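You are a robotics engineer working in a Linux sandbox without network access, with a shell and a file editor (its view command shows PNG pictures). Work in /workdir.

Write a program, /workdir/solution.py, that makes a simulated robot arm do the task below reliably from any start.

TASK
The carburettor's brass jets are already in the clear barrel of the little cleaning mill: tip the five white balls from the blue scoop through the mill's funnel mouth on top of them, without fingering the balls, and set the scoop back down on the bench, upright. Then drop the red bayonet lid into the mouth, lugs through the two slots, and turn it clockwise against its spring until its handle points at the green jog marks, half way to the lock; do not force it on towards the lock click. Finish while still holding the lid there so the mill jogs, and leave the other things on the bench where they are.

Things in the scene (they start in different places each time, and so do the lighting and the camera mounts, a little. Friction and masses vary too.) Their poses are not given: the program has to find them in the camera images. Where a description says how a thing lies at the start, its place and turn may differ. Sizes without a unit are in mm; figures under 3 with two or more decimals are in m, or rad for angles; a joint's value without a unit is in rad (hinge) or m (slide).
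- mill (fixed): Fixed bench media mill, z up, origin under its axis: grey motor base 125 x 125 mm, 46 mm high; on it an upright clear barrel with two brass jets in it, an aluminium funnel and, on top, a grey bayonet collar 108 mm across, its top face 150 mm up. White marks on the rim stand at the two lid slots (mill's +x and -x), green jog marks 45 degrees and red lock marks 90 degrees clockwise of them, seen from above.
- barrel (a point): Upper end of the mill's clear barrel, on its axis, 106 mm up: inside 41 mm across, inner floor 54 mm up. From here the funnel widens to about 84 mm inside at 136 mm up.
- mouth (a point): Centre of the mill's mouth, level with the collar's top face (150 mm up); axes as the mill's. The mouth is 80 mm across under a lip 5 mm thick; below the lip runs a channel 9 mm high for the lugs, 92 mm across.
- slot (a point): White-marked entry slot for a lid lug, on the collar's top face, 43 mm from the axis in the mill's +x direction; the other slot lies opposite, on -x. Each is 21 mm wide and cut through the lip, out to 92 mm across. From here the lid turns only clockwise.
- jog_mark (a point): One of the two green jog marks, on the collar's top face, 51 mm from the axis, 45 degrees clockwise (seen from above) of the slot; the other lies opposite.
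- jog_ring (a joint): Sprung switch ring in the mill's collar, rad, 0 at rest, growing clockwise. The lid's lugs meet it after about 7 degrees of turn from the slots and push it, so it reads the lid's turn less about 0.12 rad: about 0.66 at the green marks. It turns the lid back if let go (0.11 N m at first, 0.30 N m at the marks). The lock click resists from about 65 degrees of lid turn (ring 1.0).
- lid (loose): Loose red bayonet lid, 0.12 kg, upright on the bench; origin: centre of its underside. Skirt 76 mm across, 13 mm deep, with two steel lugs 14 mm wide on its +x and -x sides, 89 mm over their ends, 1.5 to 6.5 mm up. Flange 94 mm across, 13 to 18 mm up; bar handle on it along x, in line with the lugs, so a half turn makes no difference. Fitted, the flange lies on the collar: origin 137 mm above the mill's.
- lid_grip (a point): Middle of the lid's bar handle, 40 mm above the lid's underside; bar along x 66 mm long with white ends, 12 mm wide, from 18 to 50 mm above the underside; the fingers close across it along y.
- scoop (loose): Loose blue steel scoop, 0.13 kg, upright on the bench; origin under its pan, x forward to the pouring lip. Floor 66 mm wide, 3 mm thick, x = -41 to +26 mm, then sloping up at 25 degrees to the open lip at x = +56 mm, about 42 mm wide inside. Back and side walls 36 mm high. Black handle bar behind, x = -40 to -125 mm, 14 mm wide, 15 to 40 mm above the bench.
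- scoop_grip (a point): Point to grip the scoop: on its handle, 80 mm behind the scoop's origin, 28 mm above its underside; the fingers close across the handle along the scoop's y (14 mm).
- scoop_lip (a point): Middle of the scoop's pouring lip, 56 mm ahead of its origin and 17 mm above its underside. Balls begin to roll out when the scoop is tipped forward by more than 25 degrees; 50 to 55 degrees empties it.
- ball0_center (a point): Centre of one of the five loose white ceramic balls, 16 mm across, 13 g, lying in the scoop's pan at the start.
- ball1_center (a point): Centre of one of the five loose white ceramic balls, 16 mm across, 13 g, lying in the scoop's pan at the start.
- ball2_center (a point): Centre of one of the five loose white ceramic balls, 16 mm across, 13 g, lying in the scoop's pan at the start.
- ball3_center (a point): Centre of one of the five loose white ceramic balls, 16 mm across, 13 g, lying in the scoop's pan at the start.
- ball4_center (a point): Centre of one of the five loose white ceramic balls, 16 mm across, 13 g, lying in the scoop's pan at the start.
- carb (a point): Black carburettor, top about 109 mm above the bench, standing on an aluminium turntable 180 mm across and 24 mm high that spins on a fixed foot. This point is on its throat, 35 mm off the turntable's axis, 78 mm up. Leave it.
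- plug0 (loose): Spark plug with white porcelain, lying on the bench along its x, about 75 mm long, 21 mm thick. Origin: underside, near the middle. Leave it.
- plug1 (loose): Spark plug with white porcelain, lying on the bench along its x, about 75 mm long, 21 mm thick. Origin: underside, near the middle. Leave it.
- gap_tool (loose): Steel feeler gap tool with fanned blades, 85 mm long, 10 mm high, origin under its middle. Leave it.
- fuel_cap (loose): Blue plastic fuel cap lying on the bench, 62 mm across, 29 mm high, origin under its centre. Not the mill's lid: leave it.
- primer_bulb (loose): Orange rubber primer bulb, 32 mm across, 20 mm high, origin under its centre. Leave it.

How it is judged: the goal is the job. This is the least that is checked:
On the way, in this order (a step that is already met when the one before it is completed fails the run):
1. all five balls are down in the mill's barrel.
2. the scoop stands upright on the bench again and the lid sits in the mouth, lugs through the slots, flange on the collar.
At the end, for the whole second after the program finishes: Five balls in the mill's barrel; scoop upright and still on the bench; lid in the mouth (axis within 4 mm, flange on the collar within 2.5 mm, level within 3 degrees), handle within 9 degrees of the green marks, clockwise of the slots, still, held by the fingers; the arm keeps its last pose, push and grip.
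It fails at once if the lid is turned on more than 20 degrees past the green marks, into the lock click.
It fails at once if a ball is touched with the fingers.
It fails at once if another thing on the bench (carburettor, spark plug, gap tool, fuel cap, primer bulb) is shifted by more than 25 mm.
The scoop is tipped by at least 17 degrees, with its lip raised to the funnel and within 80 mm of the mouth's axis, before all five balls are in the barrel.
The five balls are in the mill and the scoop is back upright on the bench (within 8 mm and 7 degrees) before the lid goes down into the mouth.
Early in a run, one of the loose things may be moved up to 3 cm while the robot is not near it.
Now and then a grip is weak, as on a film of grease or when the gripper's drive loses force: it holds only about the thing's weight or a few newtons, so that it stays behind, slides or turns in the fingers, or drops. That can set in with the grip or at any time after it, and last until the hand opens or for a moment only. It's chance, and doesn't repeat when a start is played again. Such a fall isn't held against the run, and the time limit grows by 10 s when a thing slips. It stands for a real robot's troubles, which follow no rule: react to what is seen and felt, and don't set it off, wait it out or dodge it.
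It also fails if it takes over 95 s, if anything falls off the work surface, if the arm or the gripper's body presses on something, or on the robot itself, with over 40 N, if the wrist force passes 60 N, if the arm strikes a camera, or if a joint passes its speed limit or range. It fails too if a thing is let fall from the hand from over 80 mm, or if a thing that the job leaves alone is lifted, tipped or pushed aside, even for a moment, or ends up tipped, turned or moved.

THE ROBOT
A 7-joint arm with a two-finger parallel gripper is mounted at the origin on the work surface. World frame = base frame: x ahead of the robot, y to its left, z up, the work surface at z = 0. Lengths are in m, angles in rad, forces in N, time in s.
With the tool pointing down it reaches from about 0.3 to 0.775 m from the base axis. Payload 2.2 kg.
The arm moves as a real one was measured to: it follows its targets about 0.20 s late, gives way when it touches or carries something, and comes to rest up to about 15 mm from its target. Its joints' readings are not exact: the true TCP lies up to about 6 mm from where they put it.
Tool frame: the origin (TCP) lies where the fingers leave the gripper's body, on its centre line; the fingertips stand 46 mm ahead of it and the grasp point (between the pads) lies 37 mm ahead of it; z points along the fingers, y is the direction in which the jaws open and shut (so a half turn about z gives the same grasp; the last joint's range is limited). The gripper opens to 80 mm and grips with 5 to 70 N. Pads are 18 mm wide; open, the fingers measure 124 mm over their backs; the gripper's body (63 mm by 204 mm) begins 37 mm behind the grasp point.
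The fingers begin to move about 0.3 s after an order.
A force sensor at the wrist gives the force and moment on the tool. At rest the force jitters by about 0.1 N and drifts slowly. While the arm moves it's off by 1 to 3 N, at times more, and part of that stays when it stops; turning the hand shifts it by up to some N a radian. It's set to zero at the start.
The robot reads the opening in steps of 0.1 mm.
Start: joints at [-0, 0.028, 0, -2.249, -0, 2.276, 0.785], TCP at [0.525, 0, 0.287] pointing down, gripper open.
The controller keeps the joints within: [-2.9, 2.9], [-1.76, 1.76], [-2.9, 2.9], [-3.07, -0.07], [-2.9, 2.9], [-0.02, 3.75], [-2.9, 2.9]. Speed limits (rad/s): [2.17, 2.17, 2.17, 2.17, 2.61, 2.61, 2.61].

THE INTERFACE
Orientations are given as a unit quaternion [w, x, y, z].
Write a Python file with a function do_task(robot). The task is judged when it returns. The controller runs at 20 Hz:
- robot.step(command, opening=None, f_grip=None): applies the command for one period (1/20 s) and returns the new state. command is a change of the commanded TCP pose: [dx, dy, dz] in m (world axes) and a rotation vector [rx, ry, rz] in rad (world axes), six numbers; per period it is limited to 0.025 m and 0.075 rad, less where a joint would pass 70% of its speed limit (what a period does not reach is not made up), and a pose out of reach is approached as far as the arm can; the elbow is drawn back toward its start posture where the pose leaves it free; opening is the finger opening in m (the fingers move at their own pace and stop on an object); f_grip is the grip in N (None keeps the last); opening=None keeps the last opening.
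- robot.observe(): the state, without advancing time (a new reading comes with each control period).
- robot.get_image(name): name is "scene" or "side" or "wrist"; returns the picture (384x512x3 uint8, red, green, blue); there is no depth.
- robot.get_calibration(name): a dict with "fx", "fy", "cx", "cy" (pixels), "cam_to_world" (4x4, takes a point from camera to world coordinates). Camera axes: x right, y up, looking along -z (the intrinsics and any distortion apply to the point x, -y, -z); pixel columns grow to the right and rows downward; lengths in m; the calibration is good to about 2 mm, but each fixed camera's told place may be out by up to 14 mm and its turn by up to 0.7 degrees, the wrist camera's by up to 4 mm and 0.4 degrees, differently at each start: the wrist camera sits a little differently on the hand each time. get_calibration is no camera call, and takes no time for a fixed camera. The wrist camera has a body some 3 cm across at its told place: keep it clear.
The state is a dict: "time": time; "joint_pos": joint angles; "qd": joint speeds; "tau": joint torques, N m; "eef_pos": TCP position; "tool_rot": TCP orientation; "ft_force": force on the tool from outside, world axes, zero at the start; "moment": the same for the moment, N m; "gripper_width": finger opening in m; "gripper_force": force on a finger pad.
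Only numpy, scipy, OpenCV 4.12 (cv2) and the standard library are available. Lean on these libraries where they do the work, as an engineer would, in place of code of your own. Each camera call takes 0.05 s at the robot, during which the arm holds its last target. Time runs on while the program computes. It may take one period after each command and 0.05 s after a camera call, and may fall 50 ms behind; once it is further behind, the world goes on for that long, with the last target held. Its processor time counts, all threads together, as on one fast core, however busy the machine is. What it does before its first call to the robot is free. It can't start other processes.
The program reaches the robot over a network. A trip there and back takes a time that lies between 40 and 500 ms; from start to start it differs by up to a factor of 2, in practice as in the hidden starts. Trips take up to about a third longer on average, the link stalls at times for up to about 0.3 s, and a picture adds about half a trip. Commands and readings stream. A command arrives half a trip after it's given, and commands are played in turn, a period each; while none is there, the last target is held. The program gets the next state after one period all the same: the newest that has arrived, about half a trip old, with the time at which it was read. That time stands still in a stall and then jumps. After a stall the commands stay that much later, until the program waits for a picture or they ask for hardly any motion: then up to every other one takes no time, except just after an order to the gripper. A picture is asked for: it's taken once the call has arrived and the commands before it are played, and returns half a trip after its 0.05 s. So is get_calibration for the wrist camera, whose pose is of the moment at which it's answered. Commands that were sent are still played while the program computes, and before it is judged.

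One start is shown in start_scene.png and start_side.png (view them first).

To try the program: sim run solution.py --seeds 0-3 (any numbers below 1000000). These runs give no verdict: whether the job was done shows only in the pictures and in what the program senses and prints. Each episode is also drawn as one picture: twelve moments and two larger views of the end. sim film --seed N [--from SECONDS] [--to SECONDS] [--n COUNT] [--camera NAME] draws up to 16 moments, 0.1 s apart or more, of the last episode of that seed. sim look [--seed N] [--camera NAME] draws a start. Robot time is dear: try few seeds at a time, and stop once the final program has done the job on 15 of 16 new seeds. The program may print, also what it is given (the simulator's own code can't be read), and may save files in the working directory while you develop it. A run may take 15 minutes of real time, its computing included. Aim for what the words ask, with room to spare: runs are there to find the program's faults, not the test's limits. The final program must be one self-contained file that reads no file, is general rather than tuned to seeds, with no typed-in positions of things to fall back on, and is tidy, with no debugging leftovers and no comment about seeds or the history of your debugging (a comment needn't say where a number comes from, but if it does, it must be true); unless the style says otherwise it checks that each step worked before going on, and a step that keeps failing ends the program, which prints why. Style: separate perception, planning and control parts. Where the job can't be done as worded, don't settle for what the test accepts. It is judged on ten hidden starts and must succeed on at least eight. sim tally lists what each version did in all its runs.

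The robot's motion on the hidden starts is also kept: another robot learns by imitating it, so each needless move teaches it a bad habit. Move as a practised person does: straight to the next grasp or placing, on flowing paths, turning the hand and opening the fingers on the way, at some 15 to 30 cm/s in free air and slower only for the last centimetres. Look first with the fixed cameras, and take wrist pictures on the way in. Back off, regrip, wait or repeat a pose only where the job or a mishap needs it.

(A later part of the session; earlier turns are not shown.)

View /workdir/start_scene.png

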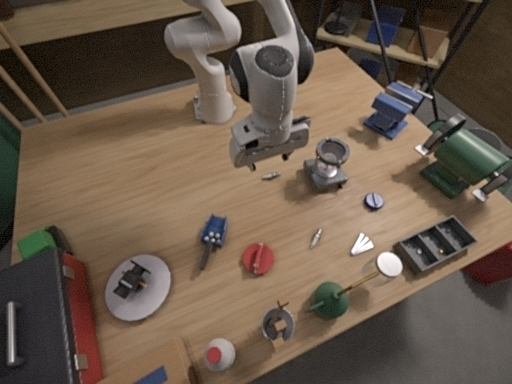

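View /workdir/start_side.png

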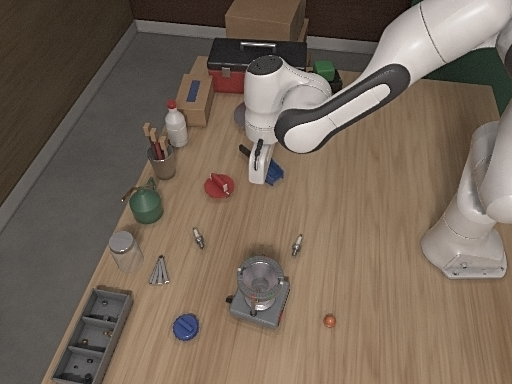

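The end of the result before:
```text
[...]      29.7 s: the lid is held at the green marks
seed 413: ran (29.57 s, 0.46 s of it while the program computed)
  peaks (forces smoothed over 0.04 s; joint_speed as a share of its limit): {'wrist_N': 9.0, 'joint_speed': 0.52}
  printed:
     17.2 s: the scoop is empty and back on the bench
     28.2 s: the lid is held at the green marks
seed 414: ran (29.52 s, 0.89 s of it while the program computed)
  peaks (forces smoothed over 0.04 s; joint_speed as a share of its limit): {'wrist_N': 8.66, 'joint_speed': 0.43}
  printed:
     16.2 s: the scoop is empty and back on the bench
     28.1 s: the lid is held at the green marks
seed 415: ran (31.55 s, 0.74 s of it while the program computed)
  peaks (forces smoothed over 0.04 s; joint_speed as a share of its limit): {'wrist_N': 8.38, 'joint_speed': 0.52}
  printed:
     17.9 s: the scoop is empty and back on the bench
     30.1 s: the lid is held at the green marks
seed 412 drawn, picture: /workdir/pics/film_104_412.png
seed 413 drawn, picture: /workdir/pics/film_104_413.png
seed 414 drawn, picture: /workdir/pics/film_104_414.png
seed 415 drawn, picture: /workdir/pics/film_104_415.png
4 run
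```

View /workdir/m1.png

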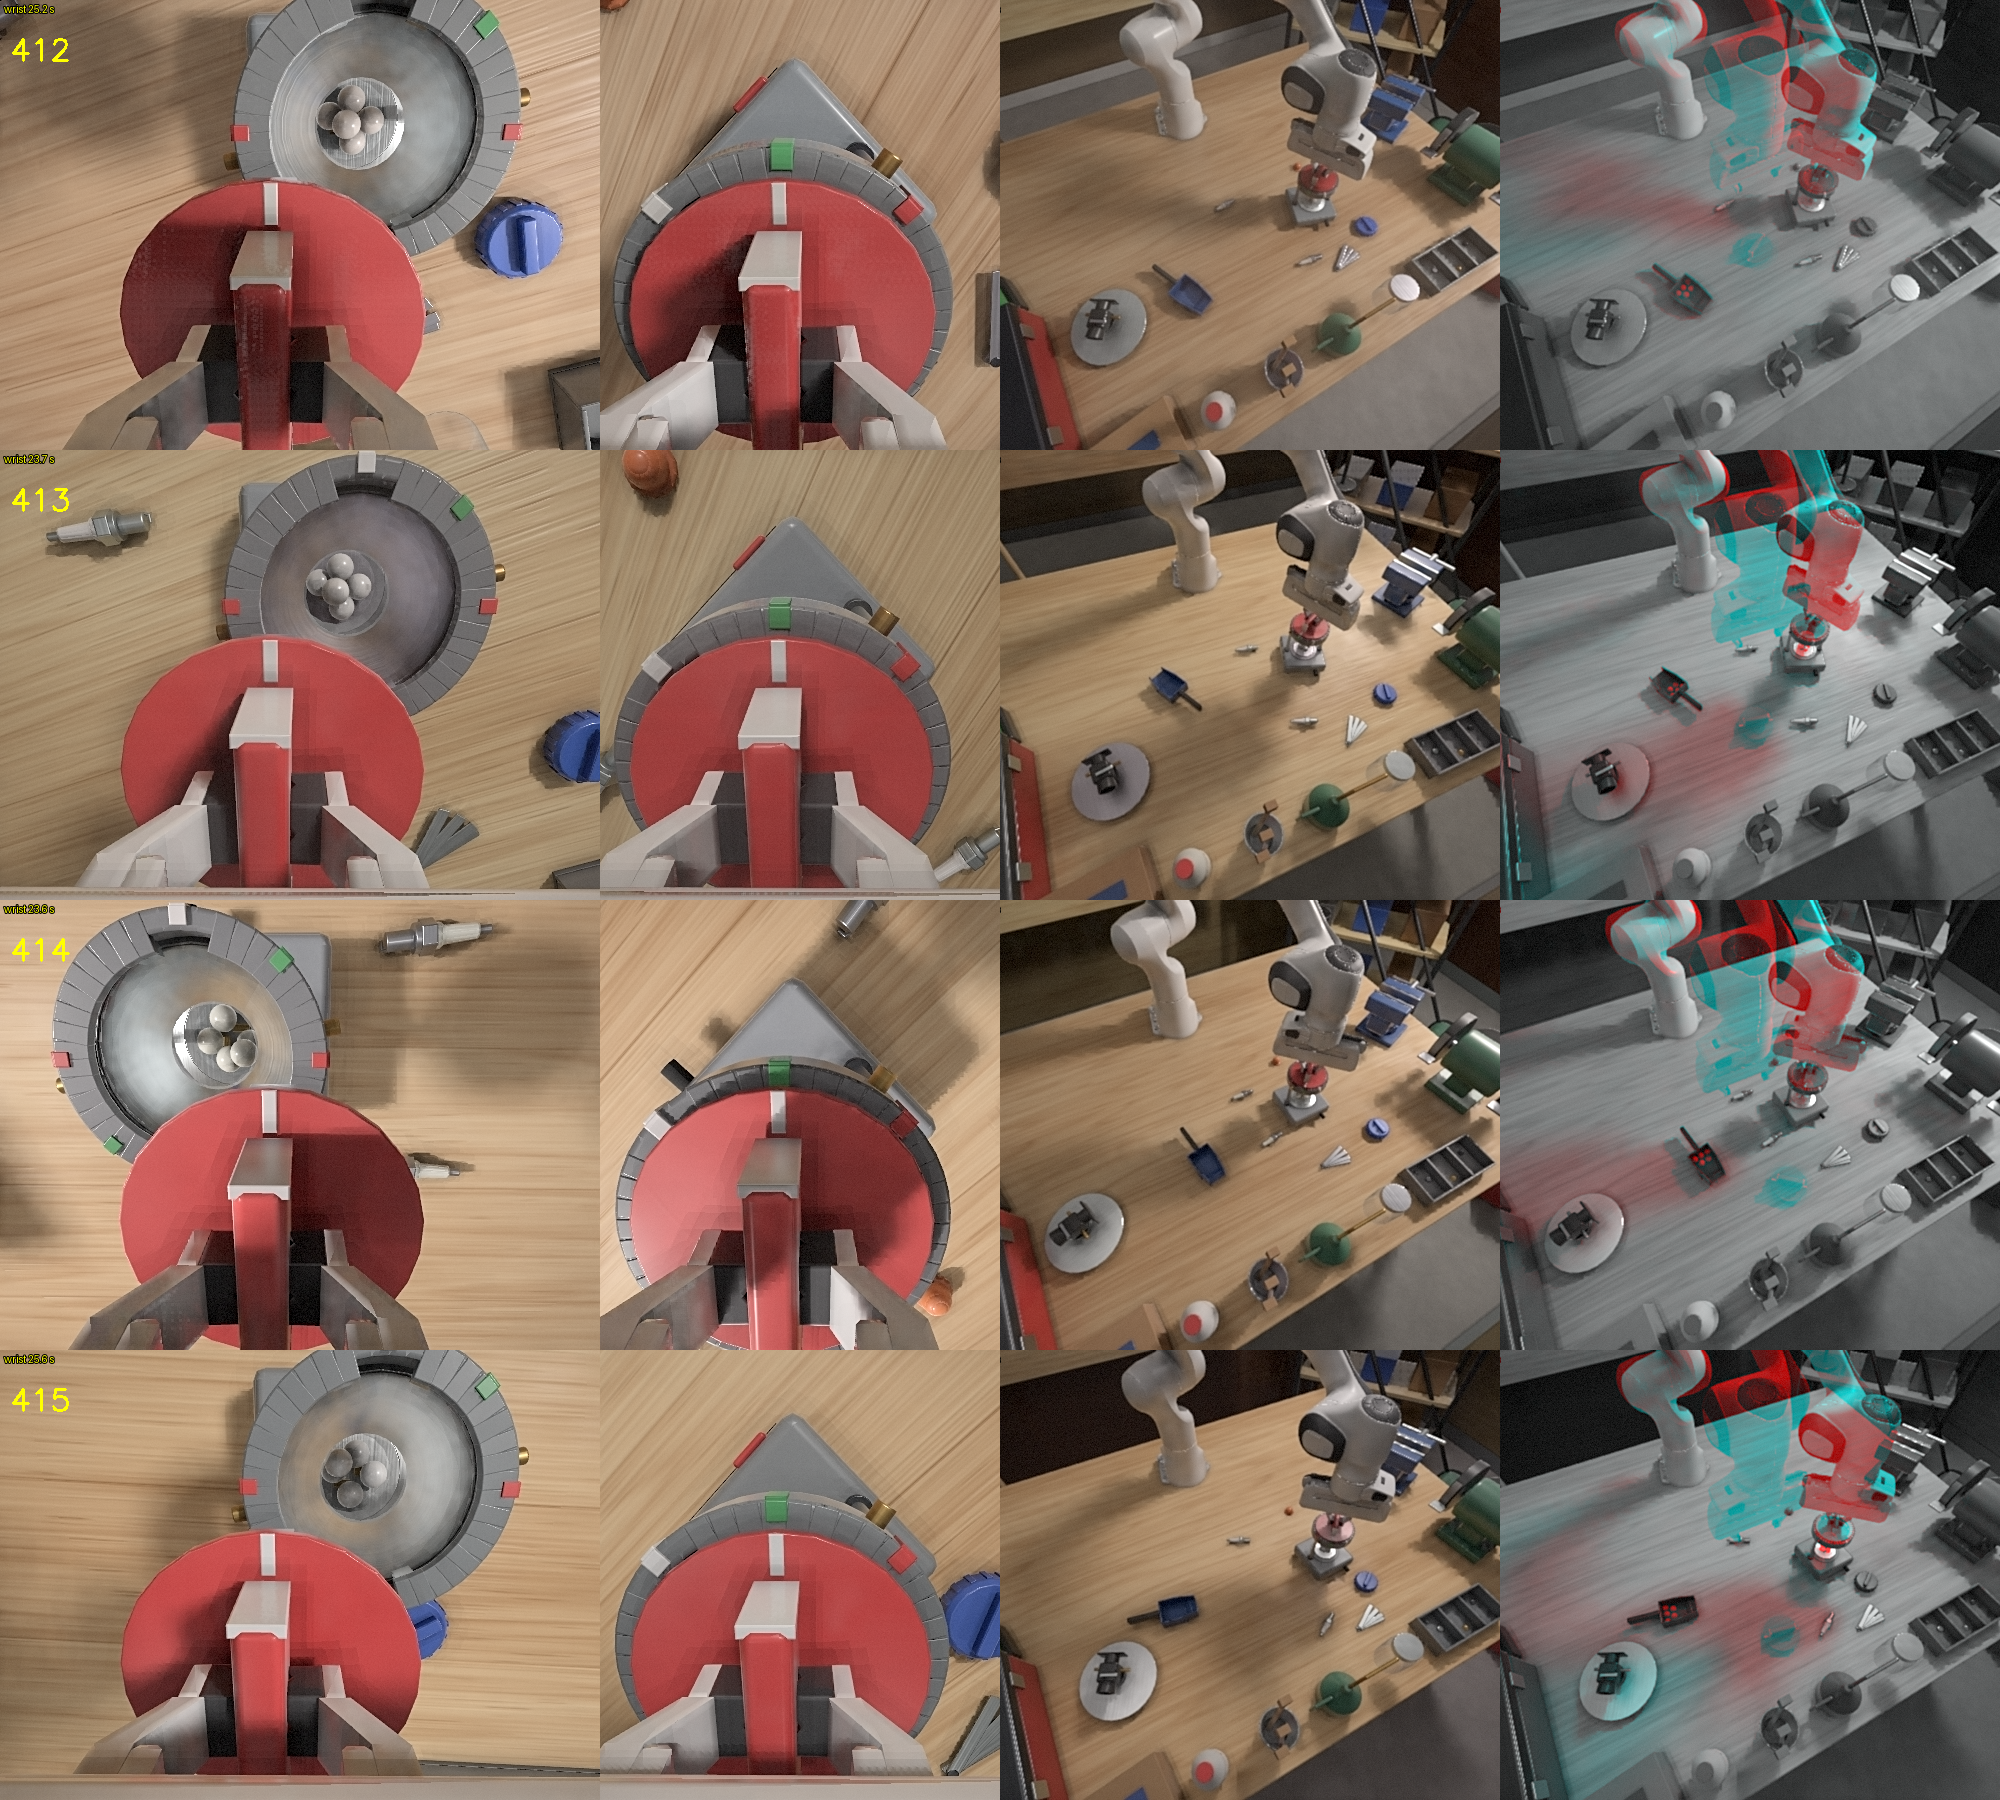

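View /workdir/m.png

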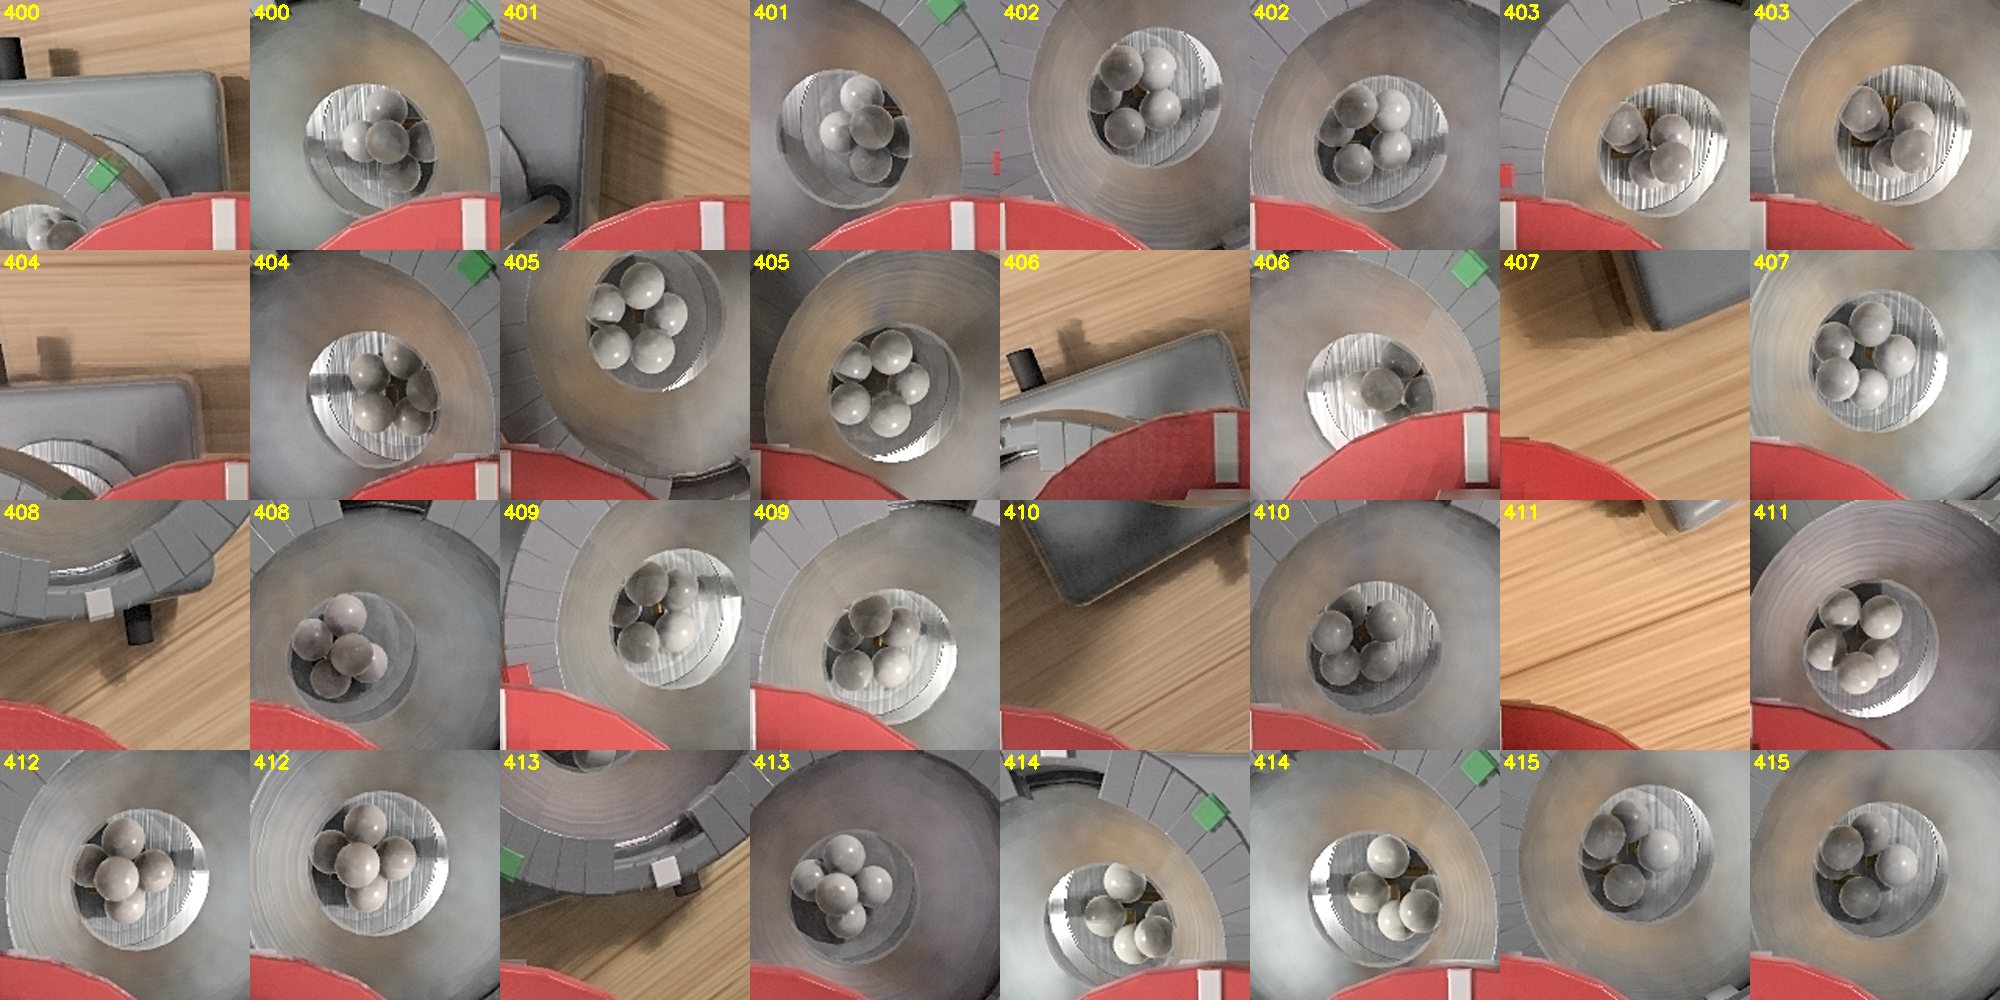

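```bash
cd /workdir && python3 - <<'P'
import subprocess,cv2,numpy as np
ims=[]
for s,e,c in ((403,30.1,(368,135)),(406,29.3,(220,145)),(415,30.1,(358,128))):
    o=subprocess.run(f'sim film --seed {s} --camera wrist --from {e-4.95:.2f} --to {e-4.4:.2f} --n 2',shell=True,capture_output=True,text=True).stdout
    im=cv2.imread(o.split('picture:')[1].strip())
    ims.append(np.vstack([cv2.normalize(cv2.resize(p[c[1]-55:c[1]+55,c[0]-55:c[0]+55],(500,500),interpolation=cv2.INTER_CUBIC),None,0,255,cv2.NORM_MINMAX) for p in (im[:,:600],im[:,600:])]))
cv2.imwrite('m.png',np.hstack(ims))
P
md5sum solution.py; awk 'length>100' solution.py; grep -n -i -E "seed|debug|open\(|pickle" solution.py; sim tally | tail -12
```

View /workdir/m.png

```text
677e458d4fc8d4f82eb00428fdc92be6  solution.py
version 11, dev.py: 1 runs, on seeds 27; peak wrist force 8 N, highest fall 79 mm, largest shift of a thing to be left alone 0 mm
version 12, dev.py: 1 runs, on seeds 28; peak wrist force 25 N, highest fall 59 mm, largest shift of a thing to be left alone 57 mm
version 13, dev.py: 1 runs, on seeds 28; peak wrist force 11 N, highest fall 101 mm, largest shift of a thing to be left alone 0 mm
version 14, dev.py: 1 runs, on seeds 17; peak wrist force 8 N, highest fall 123 mm, largest shift of a thing to be left alone 0 mm
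version 15, solution.py: 8 runs, on seeds 100-107; peak wrist force 11 N, highest fall 90 mm, largest shift of a thing to be left alone 0 mm
version 16, dev.py: 2 runs, on seeds 105-106; peak wrist force 7 N, highest fall 95 mm, largest shift of a thing to be left alone 0 mm
version 17, solution.py: 12 runs, on seeds 200-211; peak wrist force 13 N, highest fall 109 mm, largest shift of a thing to be left alone 0 mm
version 18, dev.py: 2 runs, on seeds 208-209; peak wrist force 10 N, highest fall 99 mm, largest shift of a thing to be left alone 0 mm
version 19, solution.py: 4 runs, on seeds 300-303; peak wrist force 9 N, highest fall 91 mm, largest shift of a thing to be left alone 0 mm
version 20, dev.py: 1 runs, on seeds 301; peak wrist force 3 N, highest fall 55 mm, largest shift of a thing to be left alone 0 mm
version 21, dev.py: 3 runs, on seeds 40-42; peak wrist force 2 N, highest fall 0 mm, largest shift of a thing to be left alone 0 mm
version 22, solution.py as it stands: 16 runs, on seeds 400-415; peak wrist force 11 N, highest fall 96 mm, largest shift of a thing to be left alone 0 mm
```

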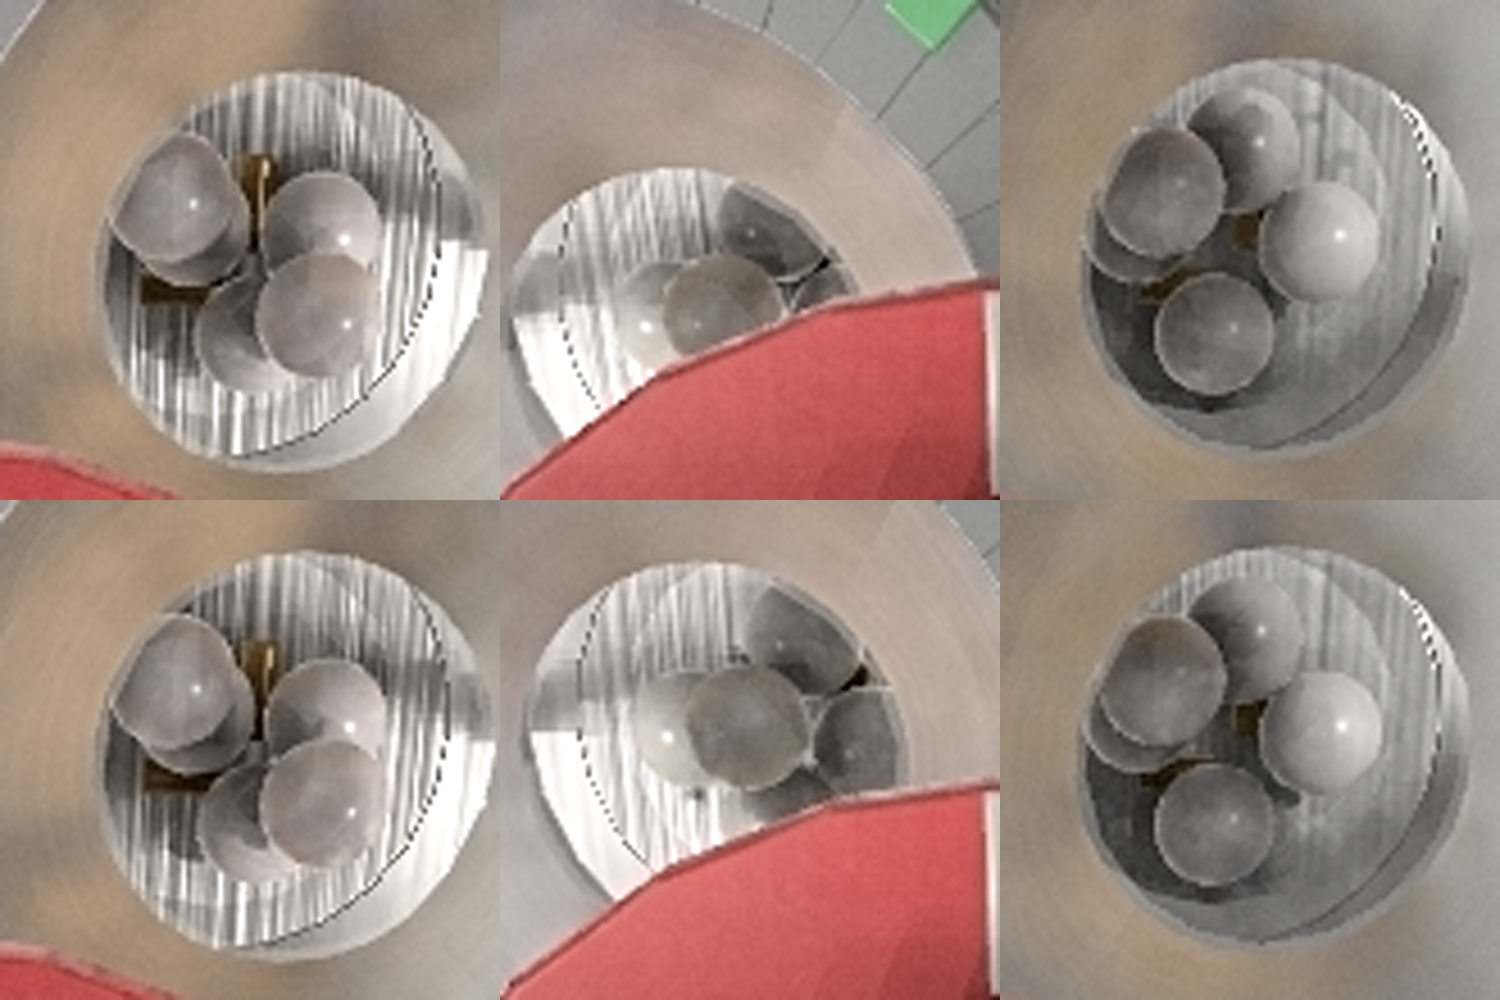

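```bash
cd /workdir && cp solution.py bak/solution_v22.py; sim tally; sim tally --help; sim --help
```

```text
versions 1-10: 52 runs
version 11, dev.py: 1 runs, on seeds 27; peak wrist force 8 N, highest fall 79 mm, largest shift of a thing to be left alone 0 mm
version 12, dev.py: 1 runs, on seeds 28; peak wrist force 25 N, highest fall 59 mm, largest shift of a thing to be left alone 57 mm
version 13, dev.py: 1 runs, on seeds 28; peak wrist force 11 N, highest fall 101 mm, largest shift of a thing to be left alone 0 mm
version 14, dev.py: 1 runs, on seeds 17; peak wrist force 8 N, highest fall 123 mm, largest shift of a thing to be left alone 0 mm
version 15, solution.py: 8 runs, on seeds 100-107; peak wrist force 11 N, highest fall 90 mm, largest shift of a thing to be left alone 0 mm
version 16, dev.py: 2 runs, on seeds 105-106; peak wrist force 7 N, highest fall 95 mm, largest shift of a thing to be left alone 0 mm
version 17, solution.py: 12 runs, on seeds 200-211; peak wrist force 13 N, highest fall 109 mm, largest shift of a thing to be left alone 0 mm
version 18, dev.py: 2 runs, on seeds 208-209; peak wrist force 10 N, highest fall 99 mm, largest shift of a thing to be left alone 0 mm
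version 19, solution.py: 4 runs, on seeds 300-303; peak wrist force 9 N, highest fall 91 mm, largest shift of a thing to be left alone 0 mm
version 20, dev.py: 1 runs, on seeds 301; peak wrist force 3 N, highest fall 55 mm, largest shift of a thing to be left alone 0 mm
version 21, dev.py: 3 runs, on seeds 40-42; peak wrist force 2 N, highest fall 0 mm, largest shift of a thing to be left alone 0 mm
version 22, solution.py as it stands: 16 runs, on seeds 400-415; peak wrist force 11 N, highest fall 96 mm, largest shift of a thing to be left alone 0 mm
usage: sim tally [-h] [program]

positional arguments:
  program

options:
  -h, --help  show this help message and exit
usage: sim [-h] {run,look,film,tally} ...

positional arguments:
  {run,look,film,tally}

options:
  -h, --help            show this help message and exit
```

```bash
cd /workdir && cp $(sim film --seed 414 --camera wrist --from 8.6 --to 10.1 --n 16 | cut -d' ' -f2) m1.png; cp $(sim film --seed 409 --camera wrist --from 8.9 --to 10.4 --n 16 | cut -d' ' -f2) m2.png; python3 -c "import mujoco" ; python3 -c "import pybullet"
```

View /workdir/m1.png

View /workdir/m2.png

```text
Traceback (most recent call last):
  File "<string>", line 1, in <module>
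    import pybullet
ModuleNotFoundError: No module named 'pybullet'
```

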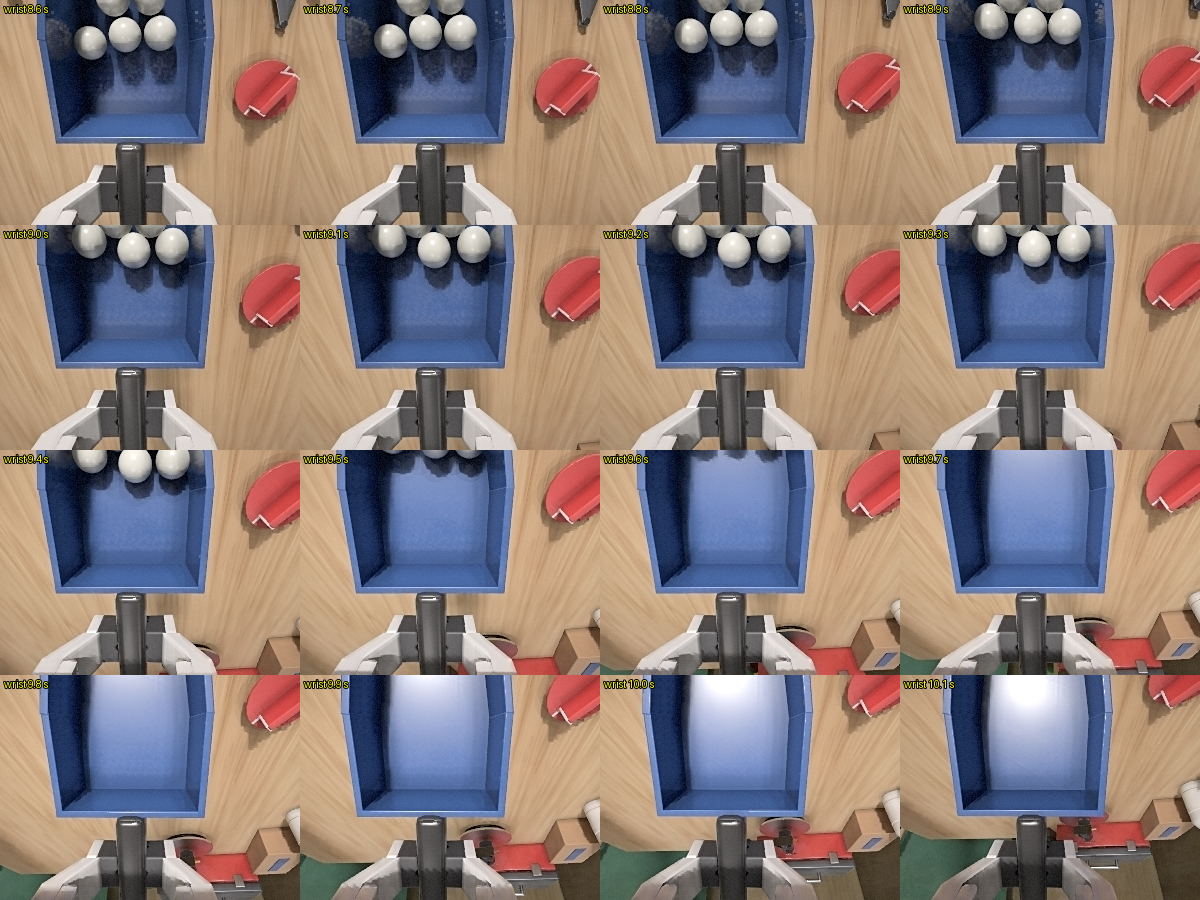

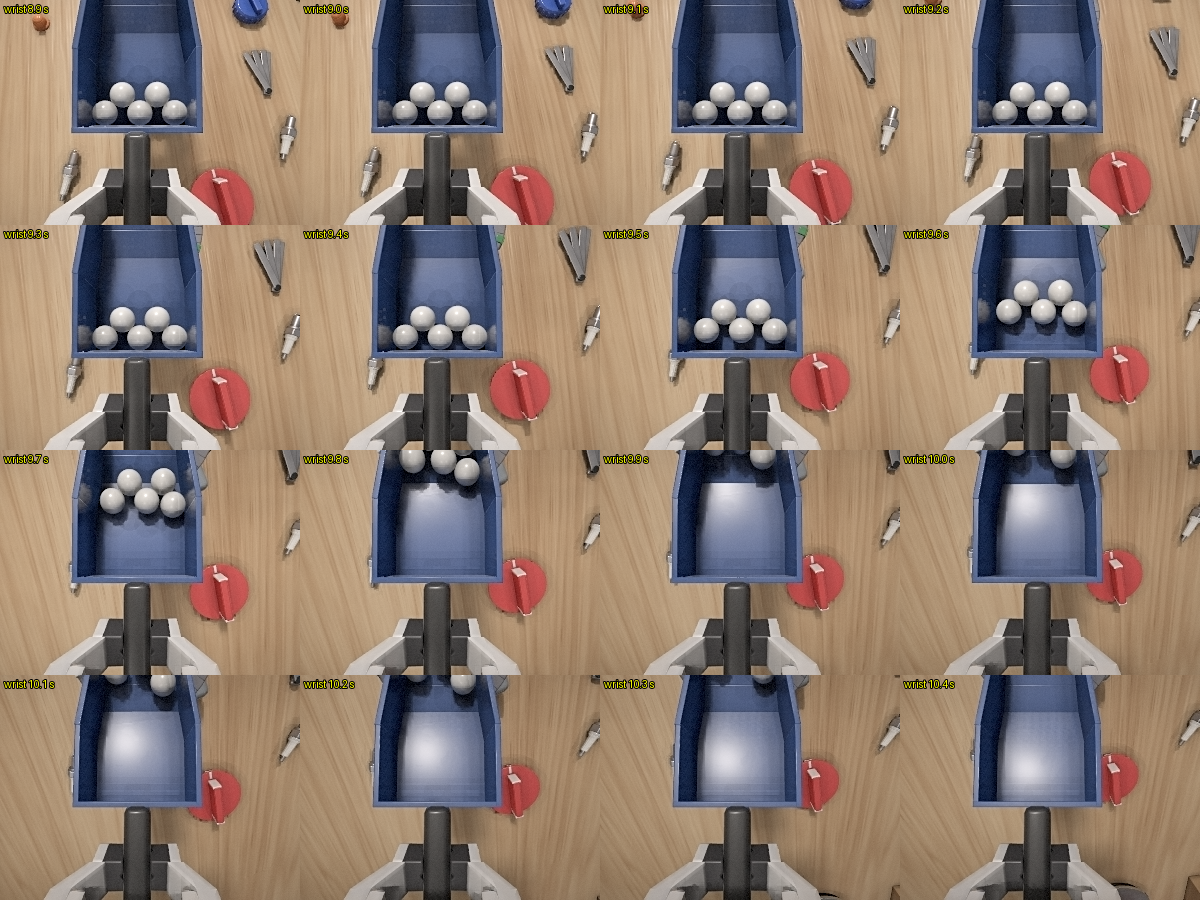

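```bash
cd /workdir && nproc && cat > toy.py <<'P'
import mujoco, numpy as np, sys
from multiprocessing import Pool
from S import *
from scipy.spatial.transform import Rotation as Rt
def bx(c,s,R=np.eye(3)):
    q=np.roll(Rt.from_matrix(R).as_quat(),1); f=lambda v:' '.join('%g'%x for x in v)
    return f'<geom type="box" pos="{f(np.array(c)*1e-3)}" size="{f(np.array(s)*1e-3)}" quat="{f(q)}" contype="1" conaffinity="2"/>'
Ry=lambda a:Rt.from_rotvec([0,a,0]).as_matrix(); Rz=lambda a:Rt.from_rotvec([0,0,a]).as_matrix()
def model(tc,damp,roll):
    g=[bx((0,0,44),(30,30,10))]
    for a in np.arange(20)*np.pi/10:
        Z=Rz(a); f=np.arctan2(21.5,30)
        g+=[bx(Z@(23.5,0,80),(3,4,26),Z),bx(Z@(np.array((31.25,0,121))+Ry(f)@(3,0,0)),(3,7.5,18.45),Z@Ry(f)),bx(Z@(50,0,140),(4,8,5),Z),bx(Z@(47,0,147.5),(7,8,2.5),Z),bx(Z@(46,0,134),(4,8,2),Z)]
    t=np.arctan2(9,51); A=Ry(-25*DEG)
    s=[bx((-7.5,0,1.5),(33.5,33,1.5)),bx(np.array((41,0,10))+A@(0,0,-1.5),(16.55,30,1.5),A),bx((-39.5,0,18),(1.5,33,18))]
    for y in (1,-1): s+=[bx((-18,31.5*y,18),(23,1.5,18)),bx((30.5,27*y,24),(26,1.5,12),Rz(-t*y)),bx((18,29.2*y,8),(13,1.5,6),Rz(-t*y))]
    b=''.join(f'<body><freejoint/><geom size=".008" mass=".013" contype="2" conaffinity="3" condim="6" friction=".5 .002 {roll}"/></body>' for i in range(5))
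    return mujoco.MjModel.from_xml_string(f'''<mujoco><option timestep=".002" cone="elliptic"/><default><geom solref="{tc} {damp}" friction=".4 .002 {roll}"/></default><worldbody>{''.join(g)}
<body><joint type="slide" axis="1 0 0" armature="1e4"/><joint type="slide" axis="0 1 0" armature="1e4"/><joint type="slide" axis="0 0 1" armature="1e4"/><joint axis="0 1 0" armature="1e4"/>{''.join(x.replace('contype="1"','contype="4"') for x in s)}</body>{b}</worldbody></mujoco>''')
def at(x,tip,h): return pose((x*MM,0,.15+h*MM))@pitched(tip*DEG)@pose(-SCOOP_LIP)
MS={}
def trial(a):
    k,legs,tilt,x0=a; r=np.random.default_rng(k); key=(r.choice([.004,.01]),r.choice([1,.4]),r.choice([2e-5,1e-4]))
    m=MS.setdefault(key,None) or MS.__setitem__(key,model(*key)) or MS[key]; d=mujoco.MjData(m)
    st=at(x0,-tilt,64+tilt); P=glide(st,[leg(at(x,t,h),MEDIUM,w*DEG) for x,t,h,w in legs])
    P=np.array([st]*4+list(P)+[P[-1]]*24); E=pose(r.normal(0,1,3)*[.0038,.0038,.0025]); F=pose(SCOOP_GRIP)@pitched(r.normal(0,1.0)*DEG)@pose(-SCOOP_GRIP); P=E@P@F
    q=np.c_[P[:,:3,3],np.arctan2(P[:,0,2],P[:,0,0])]; tt=np.arange(0,len(q)*.05-.05,.002); q=np.array([np.interp(tt,np.arange(len(q))*.05,c) for c in q.T]).T
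    from scipy.signal import lfilter
    q=q[0]+lfilter([.002/.13],[1,.002/.13-1],q-q[0],axis=0); v=np.gradient(q,.002,axis=0)
    xs=0 if tilt else r.uniform(0,32); loc=np.array([(-29.5,-19,11),(-29.5,0,11),(-29.5,19,11),(-14,-10,11),(-14,10,11)])+np.c_[xs+r.uniform(0,1,5),r.uniform(-1.2,1.2,5),np.zeros(5)]
    for i in range(5): d.qpos[4+7*i:7+7*i]=apply(P[0],loc[i]*MM)
    top=d.qpos[6::7].copy(); fall=0; ids=np.arange(m.ngeom-5,m.ngeom); rmax=0; out=np.zeros(5)
    for j in range(len(q)):
        d.qpos[:4]=q[j]; d.qvel[:4]=v[j]; mujoco.mj_step(m,d); z=d.qpos[6::7]; c=d.contact.geom.ravel(); t=np.zeros(m.ngeom,bool); t[c]=True; t=t[ids]
        fall=max(fall,(top-z).max()); top=np.where(t,z,np.maximum(top,z)); n=(out==0)&(z<.158)&(d.qpos[4::7]>-.03)&~t
        if n.any(): out[n]=q[j,3]/DEG; rmax=max(rmax,np.hypot(d.qpos[4::7],d.qpos[5::7])[n].max())
        if z.min()<.03: break
    ok=(np.hypot(d.qpos[4::7],d.qpos[5::7])<.02).all() and (z<.106).all() and (z>.05).all()
    return fall*1e3,ok,rmax*1e3,out.min(),out.max(),len(q)*.002-1.4
def test(name,legs,N=120,x0=None):
    for tilt in (12,0):
        R=np.array(pool.map(trial,[(k,legs,tilt,legs[0][0] if x0 is None else x0) for k in range(N)])); g=R[:,1]>0
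        print(f'{name:28s} tilt {tilt:2d} lost {1-g.mean():.3f} fall>80 {(R[g,0]>80).mean():.3f} fall p50/p90 {np.percentile(R[g,0],[50,90]).round()} r p50/max {np.median(R[:,2]):.0f}/{R[:,2].max():.0f} exit {np.median(R[:,3]):.0f}-{np.median(R[:,4]):.0f} T {R[0,5]:.1f}',flush=True)
pool=Pool()
P
cat > t30.py <<'P'
from toy import *
for x in (-15,-8,0): test(f'now x={x}',[(x,10,30,38),(x,22,18,30),(x,36,15,26),(x,57,15,38)],60)
P
time python3 t30.py
```

```text
4
now x=-15                    tilt 12 lost 0.033 fall>80 0.707 fall p50/p90 [ 92. 109.] r p50/max 15/25 exit 20-39 T 2.5
now x=-15                    tilt  0 lost 0.050 fall>80 0.456 fall p50/p90 [ 78. 108.] r p50/max 15/23 exit 33-39 T 2.2
now x=-8                     tilt 12 lost 0.050 fall>80 0.211 fall p50/p90 [66. 92.] r p50/max 16/26 exit 20-39 T 2.5
now x=-8                     tilt  0 lost 0.050 fall>80 0.035 fall p50/p90 [61. 69.] r p50/max 17/124 exit 33-39 T 2.2
now x=0                      tilt 12 lost 0.017 fall>80 0.000 fall p50/p90 [57. 64.] r p50/max 21/29 exit 20-39 T 2.5
now x=0                      tilt  0 lost 0.100 fall>80 0.037 fall p50/p90 [53. 60.] r p50/max 21/95 exit 33-39 T 2.2

real	0m16.379s
user	0m55.963s
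sys	0m0.399s
```

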